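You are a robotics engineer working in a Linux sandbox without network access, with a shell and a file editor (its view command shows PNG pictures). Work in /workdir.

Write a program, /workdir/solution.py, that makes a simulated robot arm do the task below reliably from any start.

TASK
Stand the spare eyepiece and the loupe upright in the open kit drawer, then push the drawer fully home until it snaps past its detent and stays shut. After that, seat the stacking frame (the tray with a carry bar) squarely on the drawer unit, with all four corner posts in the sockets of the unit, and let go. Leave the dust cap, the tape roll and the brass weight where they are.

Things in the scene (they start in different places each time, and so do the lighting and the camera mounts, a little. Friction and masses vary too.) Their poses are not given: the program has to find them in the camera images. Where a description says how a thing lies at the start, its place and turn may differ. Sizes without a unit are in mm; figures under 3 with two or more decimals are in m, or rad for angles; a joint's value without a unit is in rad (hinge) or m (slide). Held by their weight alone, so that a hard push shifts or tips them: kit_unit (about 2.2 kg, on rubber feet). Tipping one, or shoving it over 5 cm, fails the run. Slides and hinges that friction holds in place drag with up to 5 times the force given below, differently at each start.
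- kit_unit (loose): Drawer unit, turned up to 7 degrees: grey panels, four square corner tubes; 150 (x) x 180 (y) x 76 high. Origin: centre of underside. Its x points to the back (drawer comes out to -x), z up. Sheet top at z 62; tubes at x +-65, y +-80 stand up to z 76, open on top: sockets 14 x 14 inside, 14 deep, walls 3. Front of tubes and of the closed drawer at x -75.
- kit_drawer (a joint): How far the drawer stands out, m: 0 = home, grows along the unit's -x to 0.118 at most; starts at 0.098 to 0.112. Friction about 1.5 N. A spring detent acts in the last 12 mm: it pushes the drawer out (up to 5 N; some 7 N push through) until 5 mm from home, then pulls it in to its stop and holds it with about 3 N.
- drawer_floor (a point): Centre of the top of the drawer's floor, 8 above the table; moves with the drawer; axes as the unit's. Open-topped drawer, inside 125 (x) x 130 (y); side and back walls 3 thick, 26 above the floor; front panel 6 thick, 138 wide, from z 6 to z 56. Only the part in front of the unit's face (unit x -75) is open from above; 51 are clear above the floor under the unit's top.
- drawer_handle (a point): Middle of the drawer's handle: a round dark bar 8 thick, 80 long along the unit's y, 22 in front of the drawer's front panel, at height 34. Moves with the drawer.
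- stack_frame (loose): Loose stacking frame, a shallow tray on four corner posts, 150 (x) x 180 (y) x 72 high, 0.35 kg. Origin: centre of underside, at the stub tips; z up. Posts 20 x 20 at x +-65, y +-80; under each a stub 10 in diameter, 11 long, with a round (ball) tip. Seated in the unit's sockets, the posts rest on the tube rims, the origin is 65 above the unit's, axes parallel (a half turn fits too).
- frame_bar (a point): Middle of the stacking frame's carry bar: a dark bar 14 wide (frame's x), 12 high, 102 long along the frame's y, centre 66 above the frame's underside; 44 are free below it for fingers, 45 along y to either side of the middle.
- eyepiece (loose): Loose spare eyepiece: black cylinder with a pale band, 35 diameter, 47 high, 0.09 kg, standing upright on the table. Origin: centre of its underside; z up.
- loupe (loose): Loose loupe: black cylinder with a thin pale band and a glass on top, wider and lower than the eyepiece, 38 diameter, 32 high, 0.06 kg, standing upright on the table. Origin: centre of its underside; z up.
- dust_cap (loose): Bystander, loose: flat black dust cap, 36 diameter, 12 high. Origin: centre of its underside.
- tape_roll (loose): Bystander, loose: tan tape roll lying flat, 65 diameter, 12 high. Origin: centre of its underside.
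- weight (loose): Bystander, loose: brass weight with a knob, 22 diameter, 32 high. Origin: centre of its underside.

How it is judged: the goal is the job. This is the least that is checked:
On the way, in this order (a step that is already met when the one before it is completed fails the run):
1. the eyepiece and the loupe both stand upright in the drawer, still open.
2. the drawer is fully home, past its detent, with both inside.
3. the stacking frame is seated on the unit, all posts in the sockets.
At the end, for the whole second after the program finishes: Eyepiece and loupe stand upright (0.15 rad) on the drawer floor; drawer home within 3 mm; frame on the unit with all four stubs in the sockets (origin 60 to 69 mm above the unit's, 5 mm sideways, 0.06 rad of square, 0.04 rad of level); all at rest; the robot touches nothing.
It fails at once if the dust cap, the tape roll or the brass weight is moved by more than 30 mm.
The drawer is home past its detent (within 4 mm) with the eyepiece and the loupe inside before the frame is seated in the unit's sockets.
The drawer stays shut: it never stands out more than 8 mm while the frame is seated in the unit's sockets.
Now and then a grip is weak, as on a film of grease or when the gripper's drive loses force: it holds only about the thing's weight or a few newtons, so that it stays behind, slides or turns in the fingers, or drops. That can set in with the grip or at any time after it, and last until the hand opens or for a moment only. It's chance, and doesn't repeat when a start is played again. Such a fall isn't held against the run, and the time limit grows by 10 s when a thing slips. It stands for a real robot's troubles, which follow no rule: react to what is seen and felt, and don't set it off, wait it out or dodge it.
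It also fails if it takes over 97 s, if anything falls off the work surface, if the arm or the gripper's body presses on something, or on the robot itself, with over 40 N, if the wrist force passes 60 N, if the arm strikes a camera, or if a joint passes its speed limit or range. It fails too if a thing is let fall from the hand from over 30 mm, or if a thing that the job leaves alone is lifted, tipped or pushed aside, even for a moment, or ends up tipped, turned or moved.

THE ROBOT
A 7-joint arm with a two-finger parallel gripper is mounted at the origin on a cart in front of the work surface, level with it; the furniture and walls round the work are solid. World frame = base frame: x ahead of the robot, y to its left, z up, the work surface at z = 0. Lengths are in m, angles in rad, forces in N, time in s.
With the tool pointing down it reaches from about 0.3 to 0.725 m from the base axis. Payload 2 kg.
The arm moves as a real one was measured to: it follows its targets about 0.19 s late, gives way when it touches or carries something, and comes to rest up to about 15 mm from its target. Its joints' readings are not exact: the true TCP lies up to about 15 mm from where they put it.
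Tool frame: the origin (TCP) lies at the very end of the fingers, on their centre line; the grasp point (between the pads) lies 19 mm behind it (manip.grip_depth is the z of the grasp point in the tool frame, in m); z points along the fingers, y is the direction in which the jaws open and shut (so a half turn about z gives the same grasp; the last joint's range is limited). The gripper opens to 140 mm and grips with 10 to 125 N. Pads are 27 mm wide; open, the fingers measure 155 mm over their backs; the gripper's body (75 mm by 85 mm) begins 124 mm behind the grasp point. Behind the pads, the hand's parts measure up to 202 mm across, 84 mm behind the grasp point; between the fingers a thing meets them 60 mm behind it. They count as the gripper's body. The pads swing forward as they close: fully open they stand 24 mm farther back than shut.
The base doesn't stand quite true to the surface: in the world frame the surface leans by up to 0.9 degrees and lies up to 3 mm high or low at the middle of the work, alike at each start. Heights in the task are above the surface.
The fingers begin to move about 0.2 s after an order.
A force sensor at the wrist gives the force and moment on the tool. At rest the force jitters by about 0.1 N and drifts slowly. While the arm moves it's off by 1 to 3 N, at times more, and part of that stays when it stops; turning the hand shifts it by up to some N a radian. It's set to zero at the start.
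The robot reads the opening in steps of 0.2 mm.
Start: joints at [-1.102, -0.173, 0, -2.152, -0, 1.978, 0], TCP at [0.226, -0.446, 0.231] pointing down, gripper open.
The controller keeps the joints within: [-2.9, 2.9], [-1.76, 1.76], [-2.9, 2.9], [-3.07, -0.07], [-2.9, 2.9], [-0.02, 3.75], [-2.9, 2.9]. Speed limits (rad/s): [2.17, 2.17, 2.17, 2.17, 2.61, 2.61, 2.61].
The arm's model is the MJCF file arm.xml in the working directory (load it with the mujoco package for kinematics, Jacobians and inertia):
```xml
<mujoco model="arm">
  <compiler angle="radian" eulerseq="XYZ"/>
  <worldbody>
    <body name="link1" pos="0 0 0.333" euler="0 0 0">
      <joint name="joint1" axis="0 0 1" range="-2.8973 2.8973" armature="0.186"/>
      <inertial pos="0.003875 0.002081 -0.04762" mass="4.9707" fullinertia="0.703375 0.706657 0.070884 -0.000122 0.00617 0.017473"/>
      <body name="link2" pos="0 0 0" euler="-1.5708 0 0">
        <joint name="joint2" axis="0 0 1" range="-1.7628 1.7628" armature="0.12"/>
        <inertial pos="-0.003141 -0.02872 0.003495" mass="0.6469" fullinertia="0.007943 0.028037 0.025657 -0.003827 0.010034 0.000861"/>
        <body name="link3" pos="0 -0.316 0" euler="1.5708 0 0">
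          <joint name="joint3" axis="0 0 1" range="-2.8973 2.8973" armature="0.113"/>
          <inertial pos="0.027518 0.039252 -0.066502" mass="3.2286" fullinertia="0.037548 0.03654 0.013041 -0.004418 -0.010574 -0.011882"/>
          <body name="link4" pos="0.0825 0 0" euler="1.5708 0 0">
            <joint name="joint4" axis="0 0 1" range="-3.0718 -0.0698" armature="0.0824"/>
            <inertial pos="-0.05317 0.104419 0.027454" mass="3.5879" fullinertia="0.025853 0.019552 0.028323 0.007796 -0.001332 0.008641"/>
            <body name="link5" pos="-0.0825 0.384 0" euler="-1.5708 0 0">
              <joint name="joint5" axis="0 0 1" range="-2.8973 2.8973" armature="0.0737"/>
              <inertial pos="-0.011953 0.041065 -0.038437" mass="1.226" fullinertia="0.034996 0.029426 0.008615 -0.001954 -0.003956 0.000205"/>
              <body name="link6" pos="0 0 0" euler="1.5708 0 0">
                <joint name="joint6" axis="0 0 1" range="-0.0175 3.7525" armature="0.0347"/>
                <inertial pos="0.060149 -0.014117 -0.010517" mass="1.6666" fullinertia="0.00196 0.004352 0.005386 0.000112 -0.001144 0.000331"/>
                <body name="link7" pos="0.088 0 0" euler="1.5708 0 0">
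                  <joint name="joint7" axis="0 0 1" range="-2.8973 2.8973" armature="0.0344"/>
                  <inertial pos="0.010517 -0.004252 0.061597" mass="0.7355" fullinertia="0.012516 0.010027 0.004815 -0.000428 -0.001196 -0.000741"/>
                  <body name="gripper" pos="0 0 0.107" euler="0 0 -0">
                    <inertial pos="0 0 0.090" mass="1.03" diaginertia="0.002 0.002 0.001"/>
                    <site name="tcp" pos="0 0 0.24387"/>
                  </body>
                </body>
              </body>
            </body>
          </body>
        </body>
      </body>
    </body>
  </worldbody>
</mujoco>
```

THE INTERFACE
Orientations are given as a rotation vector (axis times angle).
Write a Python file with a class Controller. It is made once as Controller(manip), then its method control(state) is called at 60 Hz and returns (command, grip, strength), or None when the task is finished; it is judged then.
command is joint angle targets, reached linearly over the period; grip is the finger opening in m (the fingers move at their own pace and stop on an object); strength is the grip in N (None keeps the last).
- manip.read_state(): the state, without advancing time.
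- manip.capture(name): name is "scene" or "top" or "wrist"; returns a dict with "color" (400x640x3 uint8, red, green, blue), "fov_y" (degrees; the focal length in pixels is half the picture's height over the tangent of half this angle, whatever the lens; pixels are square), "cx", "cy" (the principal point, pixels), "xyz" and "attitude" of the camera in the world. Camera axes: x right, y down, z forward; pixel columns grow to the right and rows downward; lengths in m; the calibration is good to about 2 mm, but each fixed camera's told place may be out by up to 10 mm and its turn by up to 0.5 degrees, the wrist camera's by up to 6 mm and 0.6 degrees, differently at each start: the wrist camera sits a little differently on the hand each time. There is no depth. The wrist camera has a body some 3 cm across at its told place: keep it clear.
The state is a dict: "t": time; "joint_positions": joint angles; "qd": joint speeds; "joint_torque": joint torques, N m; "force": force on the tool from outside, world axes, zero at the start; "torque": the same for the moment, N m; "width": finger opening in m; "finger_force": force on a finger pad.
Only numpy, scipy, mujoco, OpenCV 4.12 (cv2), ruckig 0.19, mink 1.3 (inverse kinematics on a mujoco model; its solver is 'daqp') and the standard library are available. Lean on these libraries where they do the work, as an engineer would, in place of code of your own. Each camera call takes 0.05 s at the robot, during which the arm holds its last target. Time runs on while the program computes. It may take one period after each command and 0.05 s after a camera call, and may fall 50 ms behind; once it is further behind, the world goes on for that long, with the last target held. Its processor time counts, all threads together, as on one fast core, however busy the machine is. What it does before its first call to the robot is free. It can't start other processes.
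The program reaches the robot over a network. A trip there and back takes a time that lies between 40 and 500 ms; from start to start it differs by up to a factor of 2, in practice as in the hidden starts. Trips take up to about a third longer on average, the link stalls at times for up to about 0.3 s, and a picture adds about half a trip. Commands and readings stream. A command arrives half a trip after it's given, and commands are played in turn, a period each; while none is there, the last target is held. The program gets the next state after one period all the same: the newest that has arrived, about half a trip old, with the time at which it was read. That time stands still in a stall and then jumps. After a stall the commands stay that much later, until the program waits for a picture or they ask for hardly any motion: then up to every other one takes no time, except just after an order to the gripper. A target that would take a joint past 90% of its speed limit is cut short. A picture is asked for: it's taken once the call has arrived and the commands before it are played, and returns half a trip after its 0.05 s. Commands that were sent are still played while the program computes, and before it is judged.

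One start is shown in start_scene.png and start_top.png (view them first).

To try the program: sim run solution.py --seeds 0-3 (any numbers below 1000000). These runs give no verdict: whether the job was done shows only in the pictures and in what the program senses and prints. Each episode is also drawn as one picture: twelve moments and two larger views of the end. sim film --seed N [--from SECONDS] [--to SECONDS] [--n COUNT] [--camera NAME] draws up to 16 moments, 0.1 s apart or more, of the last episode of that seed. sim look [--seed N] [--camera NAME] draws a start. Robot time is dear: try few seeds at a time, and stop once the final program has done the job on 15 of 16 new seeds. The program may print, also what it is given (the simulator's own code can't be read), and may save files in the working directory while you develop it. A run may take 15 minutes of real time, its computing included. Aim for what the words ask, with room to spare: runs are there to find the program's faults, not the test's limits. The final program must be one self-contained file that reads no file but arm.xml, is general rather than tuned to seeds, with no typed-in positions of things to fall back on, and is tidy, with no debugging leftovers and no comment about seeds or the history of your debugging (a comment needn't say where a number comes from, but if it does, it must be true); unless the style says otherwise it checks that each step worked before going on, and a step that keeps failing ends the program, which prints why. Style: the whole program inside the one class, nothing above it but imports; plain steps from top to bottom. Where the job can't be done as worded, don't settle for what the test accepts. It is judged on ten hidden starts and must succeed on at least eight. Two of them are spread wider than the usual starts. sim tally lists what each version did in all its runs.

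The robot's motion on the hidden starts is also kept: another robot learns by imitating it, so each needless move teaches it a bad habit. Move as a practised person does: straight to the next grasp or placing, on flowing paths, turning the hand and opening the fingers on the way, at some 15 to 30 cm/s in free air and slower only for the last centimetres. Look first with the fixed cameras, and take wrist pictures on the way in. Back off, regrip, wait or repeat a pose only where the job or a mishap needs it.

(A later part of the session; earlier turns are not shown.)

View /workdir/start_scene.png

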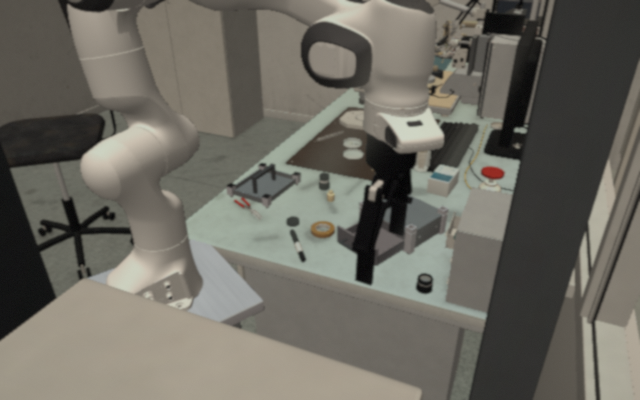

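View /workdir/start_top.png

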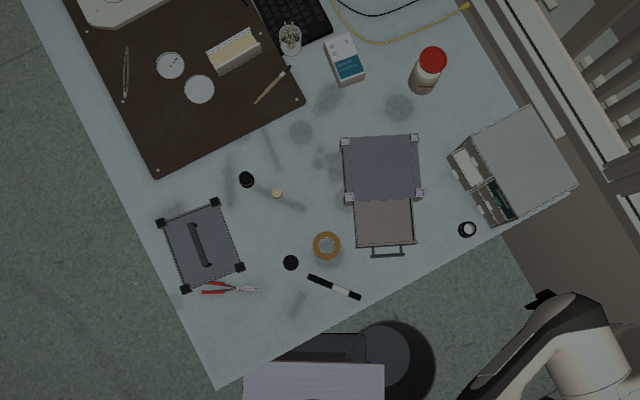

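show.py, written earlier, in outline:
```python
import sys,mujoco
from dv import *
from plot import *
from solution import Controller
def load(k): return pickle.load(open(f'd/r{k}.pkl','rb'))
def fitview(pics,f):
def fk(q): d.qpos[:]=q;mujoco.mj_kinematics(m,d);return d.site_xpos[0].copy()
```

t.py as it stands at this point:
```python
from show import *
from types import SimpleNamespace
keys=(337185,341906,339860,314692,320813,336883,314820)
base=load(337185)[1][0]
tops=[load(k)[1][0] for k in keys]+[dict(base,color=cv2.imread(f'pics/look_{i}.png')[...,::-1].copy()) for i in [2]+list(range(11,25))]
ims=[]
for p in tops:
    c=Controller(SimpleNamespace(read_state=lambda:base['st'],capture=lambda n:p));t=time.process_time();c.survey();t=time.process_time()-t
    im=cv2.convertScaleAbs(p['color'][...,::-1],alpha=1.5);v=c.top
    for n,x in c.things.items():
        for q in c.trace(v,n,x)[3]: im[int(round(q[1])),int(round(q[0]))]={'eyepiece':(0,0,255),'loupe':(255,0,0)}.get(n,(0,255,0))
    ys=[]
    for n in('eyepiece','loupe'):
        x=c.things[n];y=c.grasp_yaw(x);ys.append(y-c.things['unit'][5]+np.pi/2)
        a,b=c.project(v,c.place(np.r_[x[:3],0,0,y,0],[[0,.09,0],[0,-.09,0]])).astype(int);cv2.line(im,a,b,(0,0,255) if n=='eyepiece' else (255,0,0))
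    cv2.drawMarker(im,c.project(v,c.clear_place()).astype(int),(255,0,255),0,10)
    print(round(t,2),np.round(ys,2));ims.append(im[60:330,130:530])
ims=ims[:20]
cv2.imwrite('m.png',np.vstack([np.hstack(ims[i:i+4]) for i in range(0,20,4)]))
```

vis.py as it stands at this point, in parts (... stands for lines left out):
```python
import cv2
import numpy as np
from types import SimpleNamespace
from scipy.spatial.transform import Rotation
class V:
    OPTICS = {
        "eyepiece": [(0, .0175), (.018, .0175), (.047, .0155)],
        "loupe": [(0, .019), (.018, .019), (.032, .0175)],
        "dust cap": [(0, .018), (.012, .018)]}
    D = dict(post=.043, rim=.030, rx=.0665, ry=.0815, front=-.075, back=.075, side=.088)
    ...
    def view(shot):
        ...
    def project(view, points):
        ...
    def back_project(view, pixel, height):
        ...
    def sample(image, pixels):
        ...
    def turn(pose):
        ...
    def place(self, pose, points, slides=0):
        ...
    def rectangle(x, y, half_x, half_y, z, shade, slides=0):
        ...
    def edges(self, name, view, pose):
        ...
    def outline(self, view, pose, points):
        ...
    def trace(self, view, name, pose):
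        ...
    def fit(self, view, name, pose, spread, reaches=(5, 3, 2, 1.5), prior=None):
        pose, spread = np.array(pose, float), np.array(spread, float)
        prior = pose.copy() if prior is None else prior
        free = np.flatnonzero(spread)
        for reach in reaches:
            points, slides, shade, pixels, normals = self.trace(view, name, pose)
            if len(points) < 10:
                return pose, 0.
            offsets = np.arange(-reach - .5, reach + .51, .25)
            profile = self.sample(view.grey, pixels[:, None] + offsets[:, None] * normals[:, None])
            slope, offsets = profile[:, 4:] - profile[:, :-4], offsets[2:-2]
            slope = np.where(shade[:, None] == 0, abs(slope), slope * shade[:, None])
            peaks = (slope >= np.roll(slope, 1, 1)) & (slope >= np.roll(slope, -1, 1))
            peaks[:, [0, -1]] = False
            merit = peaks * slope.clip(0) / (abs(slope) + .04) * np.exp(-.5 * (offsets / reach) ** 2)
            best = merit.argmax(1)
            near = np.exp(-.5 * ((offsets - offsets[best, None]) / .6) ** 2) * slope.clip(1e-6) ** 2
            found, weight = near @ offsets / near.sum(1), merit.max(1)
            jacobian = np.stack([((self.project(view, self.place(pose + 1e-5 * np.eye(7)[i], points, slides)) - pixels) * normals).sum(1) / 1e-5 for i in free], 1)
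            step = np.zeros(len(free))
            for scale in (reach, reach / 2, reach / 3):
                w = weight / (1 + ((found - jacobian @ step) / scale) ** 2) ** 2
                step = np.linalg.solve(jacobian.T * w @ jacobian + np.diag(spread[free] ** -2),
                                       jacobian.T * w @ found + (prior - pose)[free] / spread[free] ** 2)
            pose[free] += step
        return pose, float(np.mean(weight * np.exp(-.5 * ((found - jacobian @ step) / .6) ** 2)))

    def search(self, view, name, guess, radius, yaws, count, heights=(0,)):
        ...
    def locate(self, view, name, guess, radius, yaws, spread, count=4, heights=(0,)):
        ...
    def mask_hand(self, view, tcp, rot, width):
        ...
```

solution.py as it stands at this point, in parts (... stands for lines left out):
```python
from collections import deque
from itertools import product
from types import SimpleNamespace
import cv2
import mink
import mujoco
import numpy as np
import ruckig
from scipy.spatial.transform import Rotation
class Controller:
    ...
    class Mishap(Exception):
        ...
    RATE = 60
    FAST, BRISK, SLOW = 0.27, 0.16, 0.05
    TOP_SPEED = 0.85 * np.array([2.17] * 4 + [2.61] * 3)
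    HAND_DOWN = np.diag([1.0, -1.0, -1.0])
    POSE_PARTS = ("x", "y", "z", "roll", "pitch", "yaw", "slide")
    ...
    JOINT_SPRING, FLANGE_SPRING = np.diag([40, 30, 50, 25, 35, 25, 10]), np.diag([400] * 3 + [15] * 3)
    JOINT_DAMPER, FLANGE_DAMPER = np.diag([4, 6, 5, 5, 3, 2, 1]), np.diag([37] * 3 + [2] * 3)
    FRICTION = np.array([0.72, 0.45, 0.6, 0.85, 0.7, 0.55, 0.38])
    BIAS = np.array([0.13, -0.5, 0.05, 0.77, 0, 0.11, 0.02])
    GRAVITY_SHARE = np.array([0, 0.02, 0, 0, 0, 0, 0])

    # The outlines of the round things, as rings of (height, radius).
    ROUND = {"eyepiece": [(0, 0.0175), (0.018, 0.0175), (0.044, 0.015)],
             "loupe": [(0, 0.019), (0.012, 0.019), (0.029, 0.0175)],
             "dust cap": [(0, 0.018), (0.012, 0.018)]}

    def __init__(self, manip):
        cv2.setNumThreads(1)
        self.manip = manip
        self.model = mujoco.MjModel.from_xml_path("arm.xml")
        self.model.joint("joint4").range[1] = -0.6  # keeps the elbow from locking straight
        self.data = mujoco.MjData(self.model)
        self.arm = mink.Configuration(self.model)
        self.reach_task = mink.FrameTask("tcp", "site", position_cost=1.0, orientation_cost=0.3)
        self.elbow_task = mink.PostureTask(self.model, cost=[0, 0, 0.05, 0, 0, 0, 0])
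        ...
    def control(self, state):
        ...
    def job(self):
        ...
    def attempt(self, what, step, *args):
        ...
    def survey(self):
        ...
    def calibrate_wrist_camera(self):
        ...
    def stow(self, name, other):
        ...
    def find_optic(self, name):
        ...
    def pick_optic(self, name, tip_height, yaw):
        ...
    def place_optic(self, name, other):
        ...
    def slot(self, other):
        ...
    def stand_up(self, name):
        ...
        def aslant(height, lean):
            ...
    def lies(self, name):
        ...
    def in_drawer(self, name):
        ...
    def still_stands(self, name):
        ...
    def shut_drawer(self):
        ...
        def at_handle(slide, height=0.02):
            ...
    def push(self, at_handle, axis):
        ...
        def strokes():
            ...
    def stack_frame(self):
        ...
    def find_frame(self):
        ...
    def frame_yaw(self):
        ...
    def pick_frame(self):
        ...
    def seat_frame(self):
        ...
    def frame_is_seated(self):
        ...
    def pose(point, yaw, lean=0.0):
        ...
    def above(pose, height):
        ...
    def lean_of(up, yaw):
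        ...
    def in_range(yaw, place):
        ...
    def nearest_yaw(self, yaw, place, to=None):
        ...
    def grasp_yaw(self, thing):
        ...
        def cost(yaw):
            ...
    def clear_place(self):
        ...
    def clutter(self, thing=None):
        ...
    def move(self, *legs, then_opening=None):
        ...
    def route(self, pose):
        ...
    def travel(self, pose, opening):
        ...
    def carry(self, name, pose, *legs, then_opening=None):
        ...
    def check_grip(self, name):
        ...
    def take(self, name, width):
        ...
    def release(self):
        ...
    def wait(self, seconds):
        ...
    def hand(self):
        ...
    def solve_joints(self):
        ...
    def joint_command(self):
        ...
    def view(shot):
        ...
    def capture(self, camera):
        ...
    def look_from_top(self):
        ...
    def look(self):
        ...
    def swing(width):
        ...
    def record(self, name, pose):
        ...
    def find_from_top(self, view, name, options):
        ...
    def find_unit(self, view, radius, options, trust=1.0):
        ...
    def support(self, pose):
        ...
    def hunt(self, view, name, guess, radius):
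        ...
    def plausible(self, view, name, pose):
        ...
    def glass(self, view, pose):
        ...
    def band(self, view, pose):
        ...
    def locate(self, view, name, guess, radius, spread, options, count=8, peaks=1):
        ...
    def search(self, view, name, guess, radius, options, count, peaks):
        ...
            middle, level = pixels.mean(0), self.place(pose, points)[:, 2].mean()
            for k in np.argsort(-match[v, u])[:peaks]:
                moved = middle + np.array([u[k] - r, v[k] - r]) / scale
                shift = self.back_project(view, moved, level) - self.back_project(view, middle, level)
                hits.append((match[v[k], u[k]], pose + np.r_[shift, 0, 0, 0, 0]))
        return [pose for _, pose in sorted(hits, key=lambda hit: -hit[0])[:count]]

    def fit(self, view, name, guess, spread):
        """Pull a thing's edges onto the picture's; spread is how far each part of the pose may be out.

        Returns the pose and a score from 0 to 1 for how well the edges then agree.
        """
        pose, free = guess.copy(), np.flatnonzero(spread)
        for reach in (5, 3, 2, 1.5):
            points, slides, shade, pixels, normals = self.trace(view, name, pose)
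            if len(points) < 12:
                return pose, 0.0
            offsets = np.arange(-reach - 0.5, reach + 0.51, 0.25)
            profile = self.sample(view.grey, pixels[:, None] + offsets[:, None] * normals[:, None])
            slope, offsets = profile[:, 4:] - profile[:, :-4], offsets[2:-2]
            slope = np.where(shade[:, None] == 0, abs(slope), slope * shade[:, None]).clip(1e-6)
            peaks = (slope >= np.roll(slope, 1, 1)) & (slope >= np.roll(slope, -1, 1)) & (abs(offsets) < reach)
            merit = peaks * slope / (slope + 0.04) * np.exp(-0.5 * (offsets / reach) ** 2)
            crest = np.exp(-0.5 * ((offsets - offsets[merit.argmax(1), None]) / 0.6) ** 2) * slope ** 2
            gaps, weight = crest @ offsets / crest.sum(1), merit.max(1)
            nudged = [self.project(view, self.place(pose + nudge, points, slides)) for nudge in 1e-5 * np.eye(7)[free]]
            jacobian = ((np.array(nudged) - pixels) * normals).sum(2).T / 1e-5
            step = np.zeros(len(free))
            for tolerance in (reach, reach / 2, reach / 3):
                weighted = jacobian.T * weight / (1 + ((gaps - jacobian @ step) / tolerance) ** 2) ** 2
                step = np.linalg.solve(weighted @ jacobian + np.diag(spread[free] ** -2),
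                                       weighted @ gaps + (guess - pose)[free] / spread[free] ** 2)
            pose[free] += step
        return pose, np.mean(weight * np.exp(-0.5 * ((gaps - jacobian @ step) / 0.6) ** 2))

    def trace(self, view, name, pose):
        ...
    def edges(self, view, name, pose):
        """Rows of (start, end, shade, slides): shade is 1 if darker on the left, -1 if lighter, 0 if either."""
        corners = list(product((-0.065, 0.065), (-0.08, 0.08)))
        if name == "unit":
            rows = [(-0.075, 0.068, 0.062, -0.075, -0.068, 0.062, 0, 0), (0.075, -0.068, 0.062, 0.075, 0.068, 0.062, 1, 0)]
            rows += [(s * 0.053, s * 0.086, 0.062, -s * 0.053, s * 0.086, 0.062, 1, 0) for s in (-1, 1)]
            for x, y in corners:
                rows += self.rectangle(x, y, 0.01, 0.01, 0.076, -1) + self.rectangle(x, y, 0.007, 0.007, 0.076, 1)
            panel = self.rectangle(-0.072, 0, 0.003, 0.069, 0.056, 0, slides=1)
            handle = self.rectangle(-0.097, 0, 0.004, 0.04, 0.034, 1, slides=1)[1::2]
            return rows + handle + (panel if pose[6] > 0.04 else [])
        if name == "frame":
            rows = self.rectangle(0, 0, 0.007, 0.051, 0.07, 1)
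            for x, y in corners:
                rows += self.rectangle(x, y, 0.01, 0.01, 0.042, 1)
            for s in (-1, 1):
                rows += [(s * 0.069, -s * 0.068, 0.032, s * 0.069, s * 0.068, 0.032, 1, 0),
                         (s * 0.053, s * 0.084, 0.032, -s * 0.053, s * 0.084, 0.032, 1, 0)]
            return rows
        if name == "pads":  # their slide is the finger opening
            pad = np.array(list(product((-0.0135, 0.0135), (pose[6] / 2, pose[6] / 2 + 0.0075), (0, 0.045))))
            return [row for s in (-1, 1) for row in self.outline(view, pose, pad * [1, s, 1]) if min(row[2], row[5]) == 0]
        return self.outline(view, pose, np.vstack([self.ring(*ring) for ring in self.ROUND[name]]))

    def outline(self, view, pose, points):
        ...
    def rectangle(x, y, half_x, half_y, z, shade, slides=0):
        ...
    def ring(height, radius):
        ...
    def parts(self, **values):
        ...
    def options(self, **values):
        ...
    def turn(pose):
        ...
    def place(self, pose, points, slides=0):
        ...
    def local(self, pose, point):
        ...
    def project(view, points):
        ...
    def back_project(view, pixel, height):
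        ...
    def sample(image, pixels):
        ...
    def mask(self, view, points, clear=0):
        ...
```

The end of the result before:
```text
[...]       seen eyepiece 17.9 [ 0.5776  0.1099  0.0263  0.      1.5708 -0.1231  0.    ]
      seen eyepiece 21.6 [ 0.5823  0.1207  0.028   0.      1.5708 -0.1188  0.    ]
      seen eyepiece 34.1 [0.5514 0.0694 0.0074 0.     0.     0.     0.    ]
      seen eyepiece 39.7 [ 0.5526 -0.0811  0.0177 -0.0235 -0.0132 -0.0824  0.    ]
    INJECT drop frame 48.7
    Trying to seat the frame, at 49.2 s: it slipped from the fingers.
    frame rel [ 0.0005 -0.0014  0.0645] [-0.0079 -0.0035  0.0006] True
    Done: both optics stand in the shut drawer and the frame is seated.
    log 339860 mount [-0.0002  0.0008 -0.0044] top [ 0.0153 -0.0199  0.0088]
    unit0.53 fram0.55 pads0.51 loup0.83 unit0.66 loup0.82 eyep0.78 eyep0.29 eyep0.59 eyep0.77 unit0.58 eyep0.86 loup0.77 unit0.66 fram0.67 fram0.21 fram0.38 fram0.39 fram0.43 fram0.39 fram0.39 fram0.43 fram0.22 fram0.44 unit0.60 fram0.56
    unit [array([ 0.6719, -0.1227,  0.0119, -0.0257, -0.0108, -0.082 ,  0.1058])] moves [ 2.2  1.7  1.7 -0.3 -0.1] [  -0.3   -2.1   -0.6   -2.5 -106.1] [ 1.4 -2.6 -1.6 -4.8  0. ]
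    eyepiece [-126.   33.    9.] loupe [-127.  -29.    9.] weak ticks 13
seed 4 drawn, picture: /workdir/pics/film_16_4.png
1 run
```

```bash
cd /workdir; python show.py 339860; sim film --seed 4 --from 21 --to 35 --n 16; sim film --seed 4 --from 48 --to 66 --n 16
```

View /workdir/m.png

View /workdir/m2.png

```text
picture: /workdir/pics/part_0_4.png
picture: /workdir/pics/part_1_4.png
```

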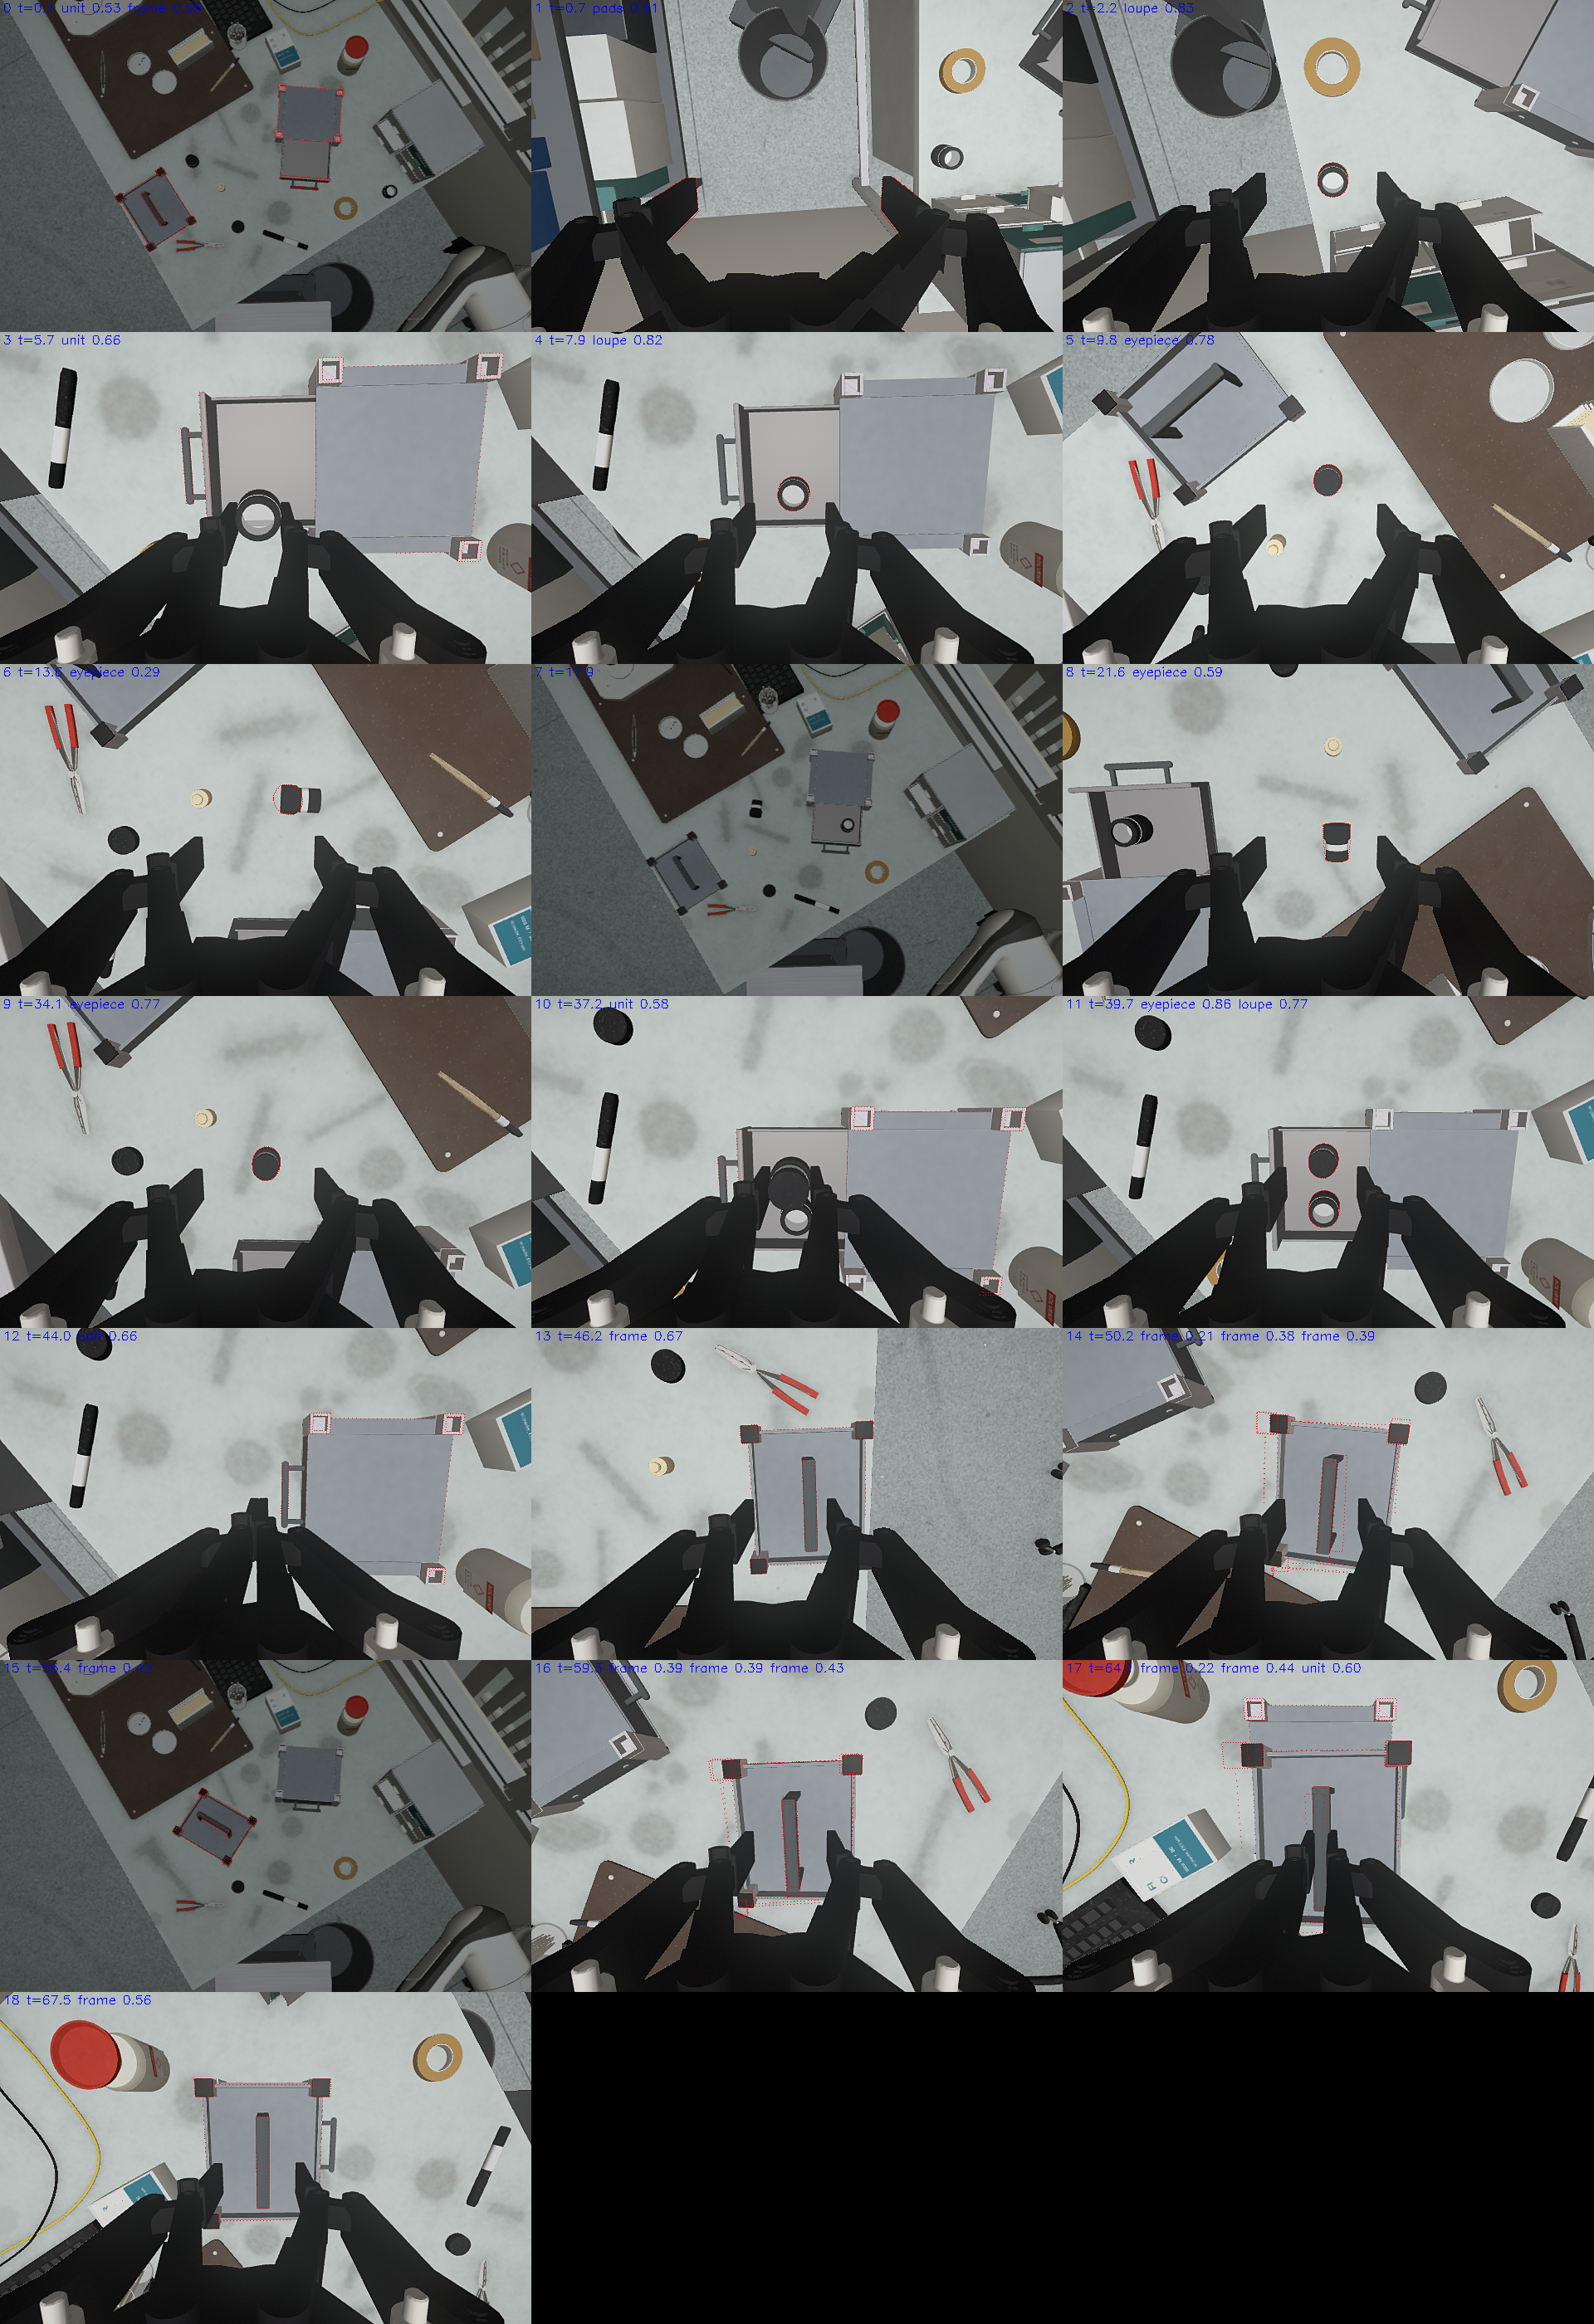

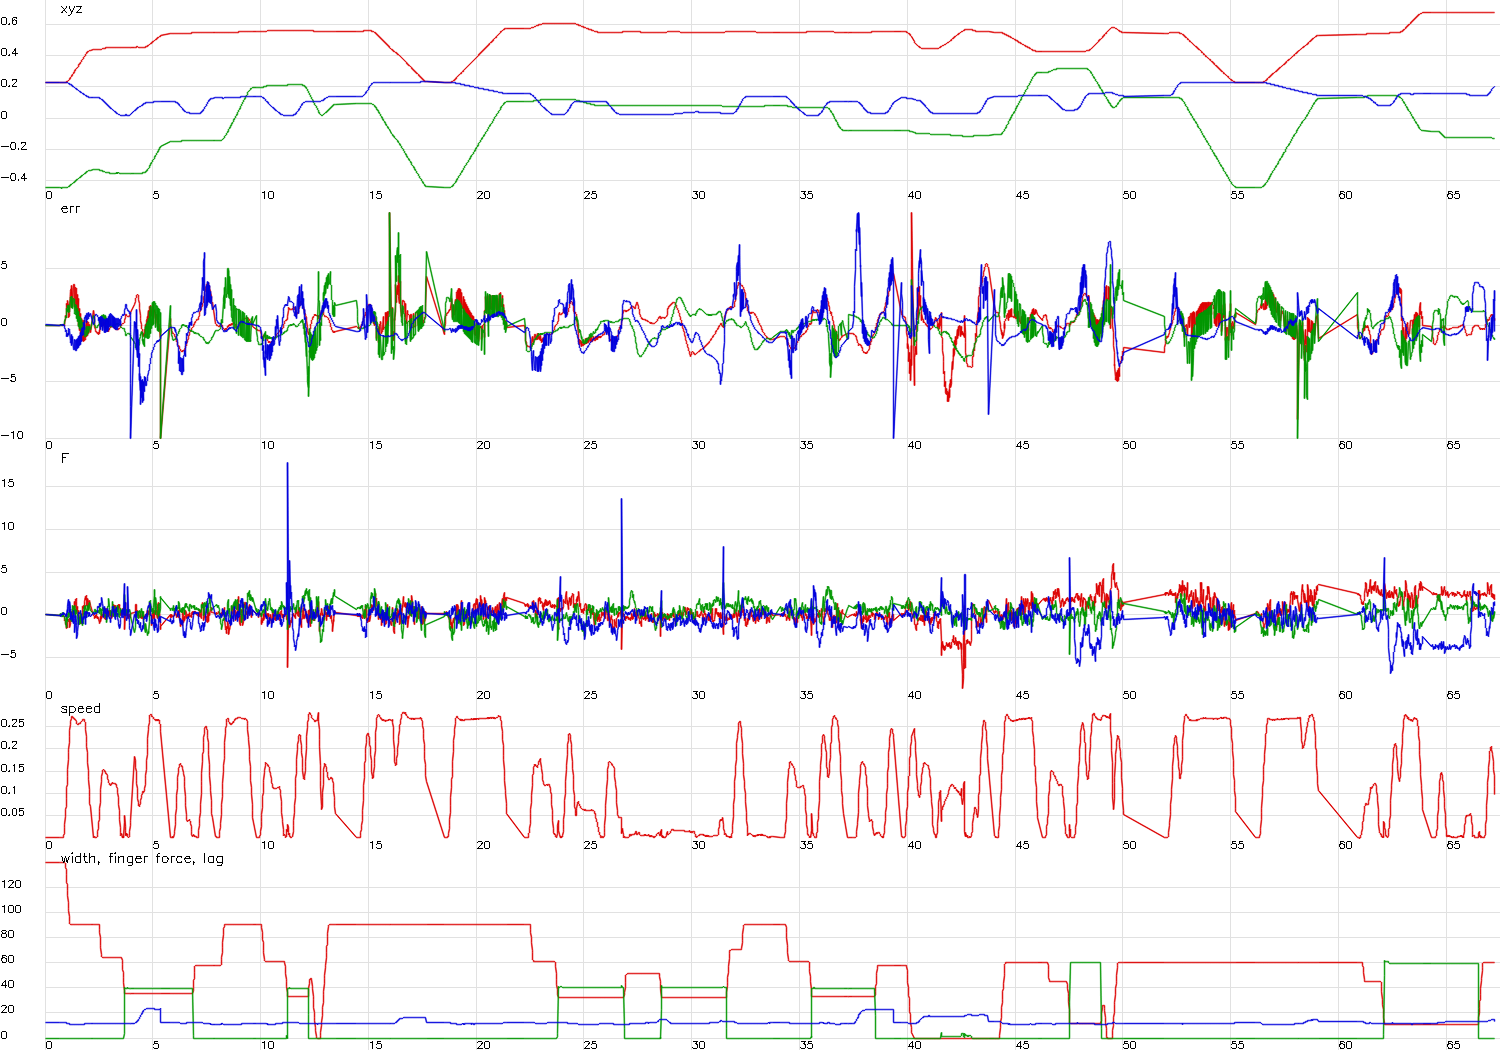

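```bash
cd /workdir; cp d/r339860.pkl d/rdropA.pkl; cat > t.py <<'E'
from show import *
log,pics,fits=load('dropA')
z=lambda im:cv2.resize((255*(im[...,::-1]/255.)**.7).astype(np.uint8),None,fx=9,fy=9,interpolation=cv2.INTER_CUBIC)
cv2.imwrite('m.png',np.hstack([z(pics[6]['color'][125:200,320:400]),z(pics[8]['color'][178:253,290:370])]))
for f in fits:
    if f['pic']>13: print(f['pic'],f['name'],f['pose'],f['score'])
E
python t.py
```

View /workdir/m.png

View /workdir/pics/part_0_4.png

```text
14 frame [ 0.5348  0.1439  0.0185  0.0066 -0.0095 -0.518   0.    ] 0.21086804949925197
14 frame [ 0.5441  0.1387  0.0389 -0.0591 -0.     -0.5656  0.    ] 0.3754019722542842
14 frame [ 0.544   0.1378  0.0388 -0.0847 -0.0056 -0.5624  0.    ] 0.3907547457173012
15 frame [0.5339 0.133  0.0088 0.     0.     2.5588 0.    ] 0.43463826670050826
16 frame [ 0.539   0.1435  0.0114  0.0321 -0.0375  2.5938  0.    ] 0.38865744421261234
16 frame [0.5422 0.1391 0.0358 0.0911 0.0399 2.5827 0.    ] 0.3923986268801396
16 frame [0.5418 0.1366 0.0362 0.1503 0.0548 2.5913 0.    ] 0.4280282320562879
17 frame [ 0.6783 -0.0774  0.1102  0.0073  0.     -0.0759  0.    ] 0.2195205863160207
17 frame [ 0.6709 -0.0759  0.0905  0.077   0.0593 -0.0737  0.    ] 0.4395651401766291
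17 unit [ 0.6752 -0.1256  0.0113 -0.0266 -0.011  -0.0897 -0.0004] 0.6032502957367759
18 frame [ 0.675  -0.1253  0.0758 -0.0345 -0.0145 -0.0891 -0.0004] 0.555302745427924
```

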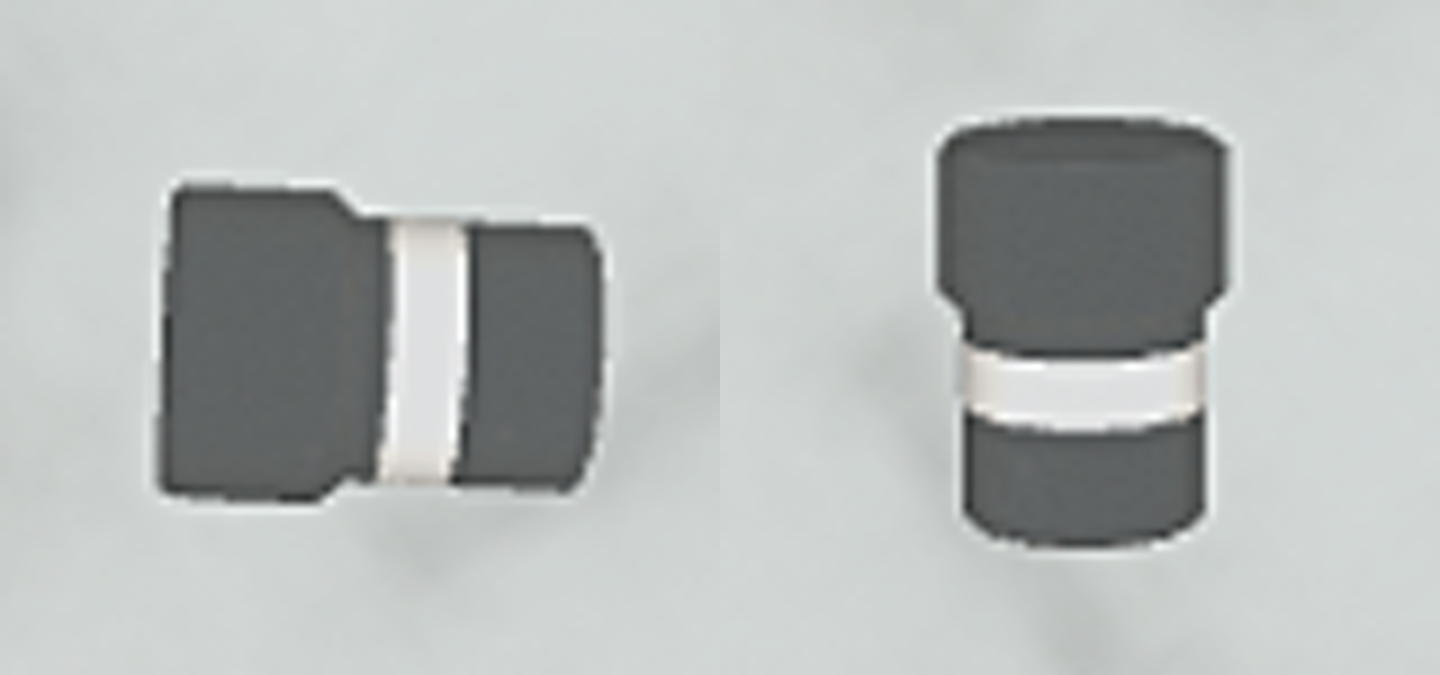

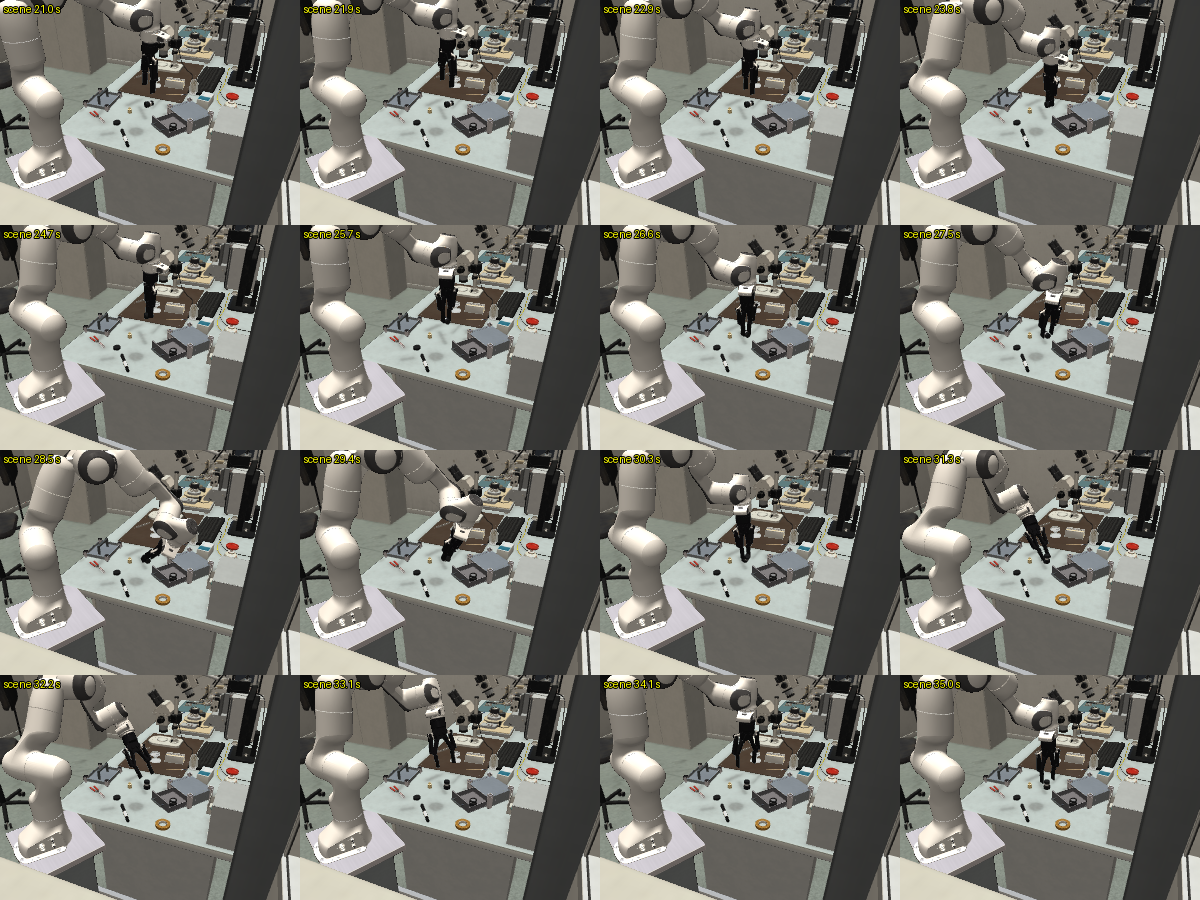

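```bash
cd /workdir; python - <<'E'
s=open('solution.py').read()
s=s.replace('''             "dust cap": [(0, 0.018), (0.012, 0.018)]}
''','''             "dust cap": [(0, 0.018), (0.012, 0.018)]}
    # A lying optic shows two black sections, one on either side of its pale band.
    SECTIONS = {"eyepiece": [[(0, 0.0175), (0.0185, 0.0175), (0.0245, 0.014)], [(0.033, 0.015), (0.0465, 0.015)]],
                "loupe": [[(0, 0.019), (0.013, 0.019), (0.017, 0.0175)], [(0.0205, 0.0175), (0.0315, 0.017)]]}
''')
s=s.replace('''        return self.outline(view, pose, np.vstack([self.ring(*ring) for ring in self.ROUND[name]]))
''','''        sections = self.SECTIONS[name] if pose[4] > 1 else [self.ROUND[name]]
        return [row for rings in sections for row in self.outline(view, pose, np.vstack([self.ring(*ring) for ring in rings]))]
''')
s=s.replace("def fit(self, view, name, guess, spread):","def fit(self, view, name, guess, spread, reaches=(5, 3, 2, 1.5)):").replace("for reach in (5, 3, 2, 1.5):","for reach in reaches:")
open('solution.py','w').write(s)
E
cat > t.py <<'E'
from show import *
from types import SimpleNamespace
log,pics,fits=load('dropA')
c=Controller(SimpleNamespace(read_state=lambda:pics[0]['st'],capture=lambda n:pics[0]));c.survey();c.record('loupe',fits[3]['pose']);c.things['unit']=fits[4]['pose'];c.things['loupe']=fits[5]['pose']
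ims=[]
for f in fits:
    if f['pic'] in(6,8):
        v=fitview(pics,f);t=time.process_time();p=c.hunt(v,'eyepiece',f['guess'],.2);t=time.process_time()-t
        sp=c.parts(x=.02,y=.02,z=.003,yaw=.3);q=p.copy();q[:3]=c.place(p,[0,0,.047]);q[5]+=np.pi
        print(p,t,c.fit(v,'eyepiece',p,sp)[1],'flipped',c.fit(v,'eyepiece',q,sp)[1]);ims.append(draw(c,v,[('eyepiece',p)],3,(250,100,500,330)))
v=c.view(pics[7]);v.xyz+=c.top_error;t=time.process_time();p=c.hunt(v,'eyepiece',c.parts(x=.52),.45);print(p,time.process_time()-t,c.fit(v,'eyepiece',p,sp)[1])
done=set()
for f in fits:
    if f['pic'] in(14,16,17) and f['name']=='frame' and f['pic'] not in done:
        done.add(f['pic']);v=fitview(pics,f);g=f['guess'];t=time.process_time()
        spread=c.parts(x=.05,y=.05,z=.04,roll=.3,pitch=.3,yaw=.3)
        base=c.search(v,'frame',g,.12,c.options(z=(-.02,0,.02,.04,.06),yaw=np.arange(-.4,.41,.1)),4,1)
        for reaches in((5,3,2,1.5),(12,8,5,3,2,1.5),(16,12,9,7,5,4,3,2,1.5)):
            t=time.process_time();r=[c.fit(v,'frame',b,spread,reaches) for b in base];print(f['pic'],reaches,np.array([x[1] for x in r]),max(r,key=lambda x:x[1])[0],time.process_time()-t)
        best=max(r,key=lambda x:x[1])
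        for it in range(2):
            t=time.process_time();best=max([best,c.locate(v,'frame',best[0],.02,spread/3,c.options(z=(-.012,-.006,0,.006,.012),roll=(-.12,0,.12),pitch=(-.12,0,.12)),count=10)],key=lambda x:x[1]);print('  ',best,time.process_time()-t)
        ims.append(draw(c,v,[('frame',best[0])],3,(180,70,430,300)))
ims.append(ims[0]*0);cv2.imwrite('m.png',np.vstack([np.hstack(ims[i:i+2]) for i in(0,2,4)]))
E
python t.py
```

View /workdir/m.png

```text
[ 0.5804  0.1214  0.0246  0.      1.5708 -0.1264  0.    ] 0.9821484379999998 0.6331143332160833 flipped 0.2964346157902707
[ 0.582   0.1208  0.024   0.      1.5708 -0.1193  0.    ] 0.782148721 0.6671399435568729 flipped 0.27566927392381035
[ 0.5761  0.1105  0.026   0.      1.5708 -0.1575  0.    ] 0.677973551 0.6327617475018301
14 (5, 3, 2, 1.5) [0.3612 0.388  0.2028 0.3446] [ 0.5404  0.1417  0.0219 -0.0317  0.0707 -0.5655  0.    ] 0.014247346000000327
14 (12, 8, 5, 3, 2, 1.5) [0.5355 0.5336 0.3543 0.3872] [ 0.5339  0.1445  0.0177 -0.0572  0.1739 -0.5673  0.    ] 0.023450528999999776
14 (16, 12, 9, 7, 5, 4, 3, 2, 1.5) [0.5357 0.5366 0.5355 0.5353] [ 0.5338  0.1446  0.0178 -0.0584  0.1762 -0.5667  0.    ] 0.037474724999999154
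   (array([ 0.5352,  0.1457,  0.0207, -0.0168,  0.1684, -0.5654,  0.    ]), np.float64(0.6221928508018858)) 0.1740627469999998
   (array([ 0.5353,  0.1457,  0.0207, -0.0165,  0.1684, -0.5653,  0.    ]), np.float64(0.6236205131135572)) 0.18090378900000026
16 (5, 3, 2, 1.5) [0.3182 0.2334 0.4036 0.2257] [0.5418 0.1377 0.0356 0.1259 0.0466 2.5874 0.    ] 0.014582046000000126
16 (12, 8, 5, 3, 2, 1.5) [0.5065 0.5064 0.5074 0.5074] [ 0.5344  0.1435  0.0189  0.0966 -0.1078  2.581   0.    ] 0.023361199
16 (16, 12, 9, 7, 5, 4, 3, 2, 1.5) [0.5109 0.5088 0.5119 0.5088] [ 0.5342  0.1436  0.019   0.0985 -0.1107  2.5826  0.    ] 0.03842064500000042
   (array([ 0.5352,  0.145 ,  0.0216,  0.0588, -0.1046,  2.5869,  0.    ]), np.float64(0.5762413510418017)) 0.17282422600000036
   (array([ 0.5352,  0.145 ,  0.0216,  0.0588, -0.1046,  2.5869,  0.    ]), np.float64(0.5762413510418017)) 0.17484087700000028
17 (5, 3, 2, 1.5) [0.3684 0.2203 0.2091 0.1966] [ 0.6749 -0.0782  0.0942 -0.001  -0.0153 -0.066   0.    ] 0.014650375999999632
17 (12, 8, 5, 3, 2, 1.5) [0.4681 0.2601 0.3321 0.2256] [ 0.6721 -0.0761  0.087   0.0713  0.0506 -0.0771  0.    ] 0.021437137999999578
17 (16, 12, 9, 7, 5, 4, 3, 2, 1.5) [0.4688 0.2994 0.5594 0.3299] [ 0.6695 -0.0752  0.0958  0.0871  0.0795 -0.0747  0.    ] 0.03348999300000077
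   (array([ 0.6695, -0.0752,  0.0958,  0.0867,  0.0794, -0.0746,  0.    ]), np.float64(0.5601847813581833)) 0.20719307000000065
   (array([ 0.6695, -0.0751,  0.0959,  0.0878,  0.0794, -0.0746,  0.    ]), np.float64(0.561030030048262)) 0.20387827800000036
```

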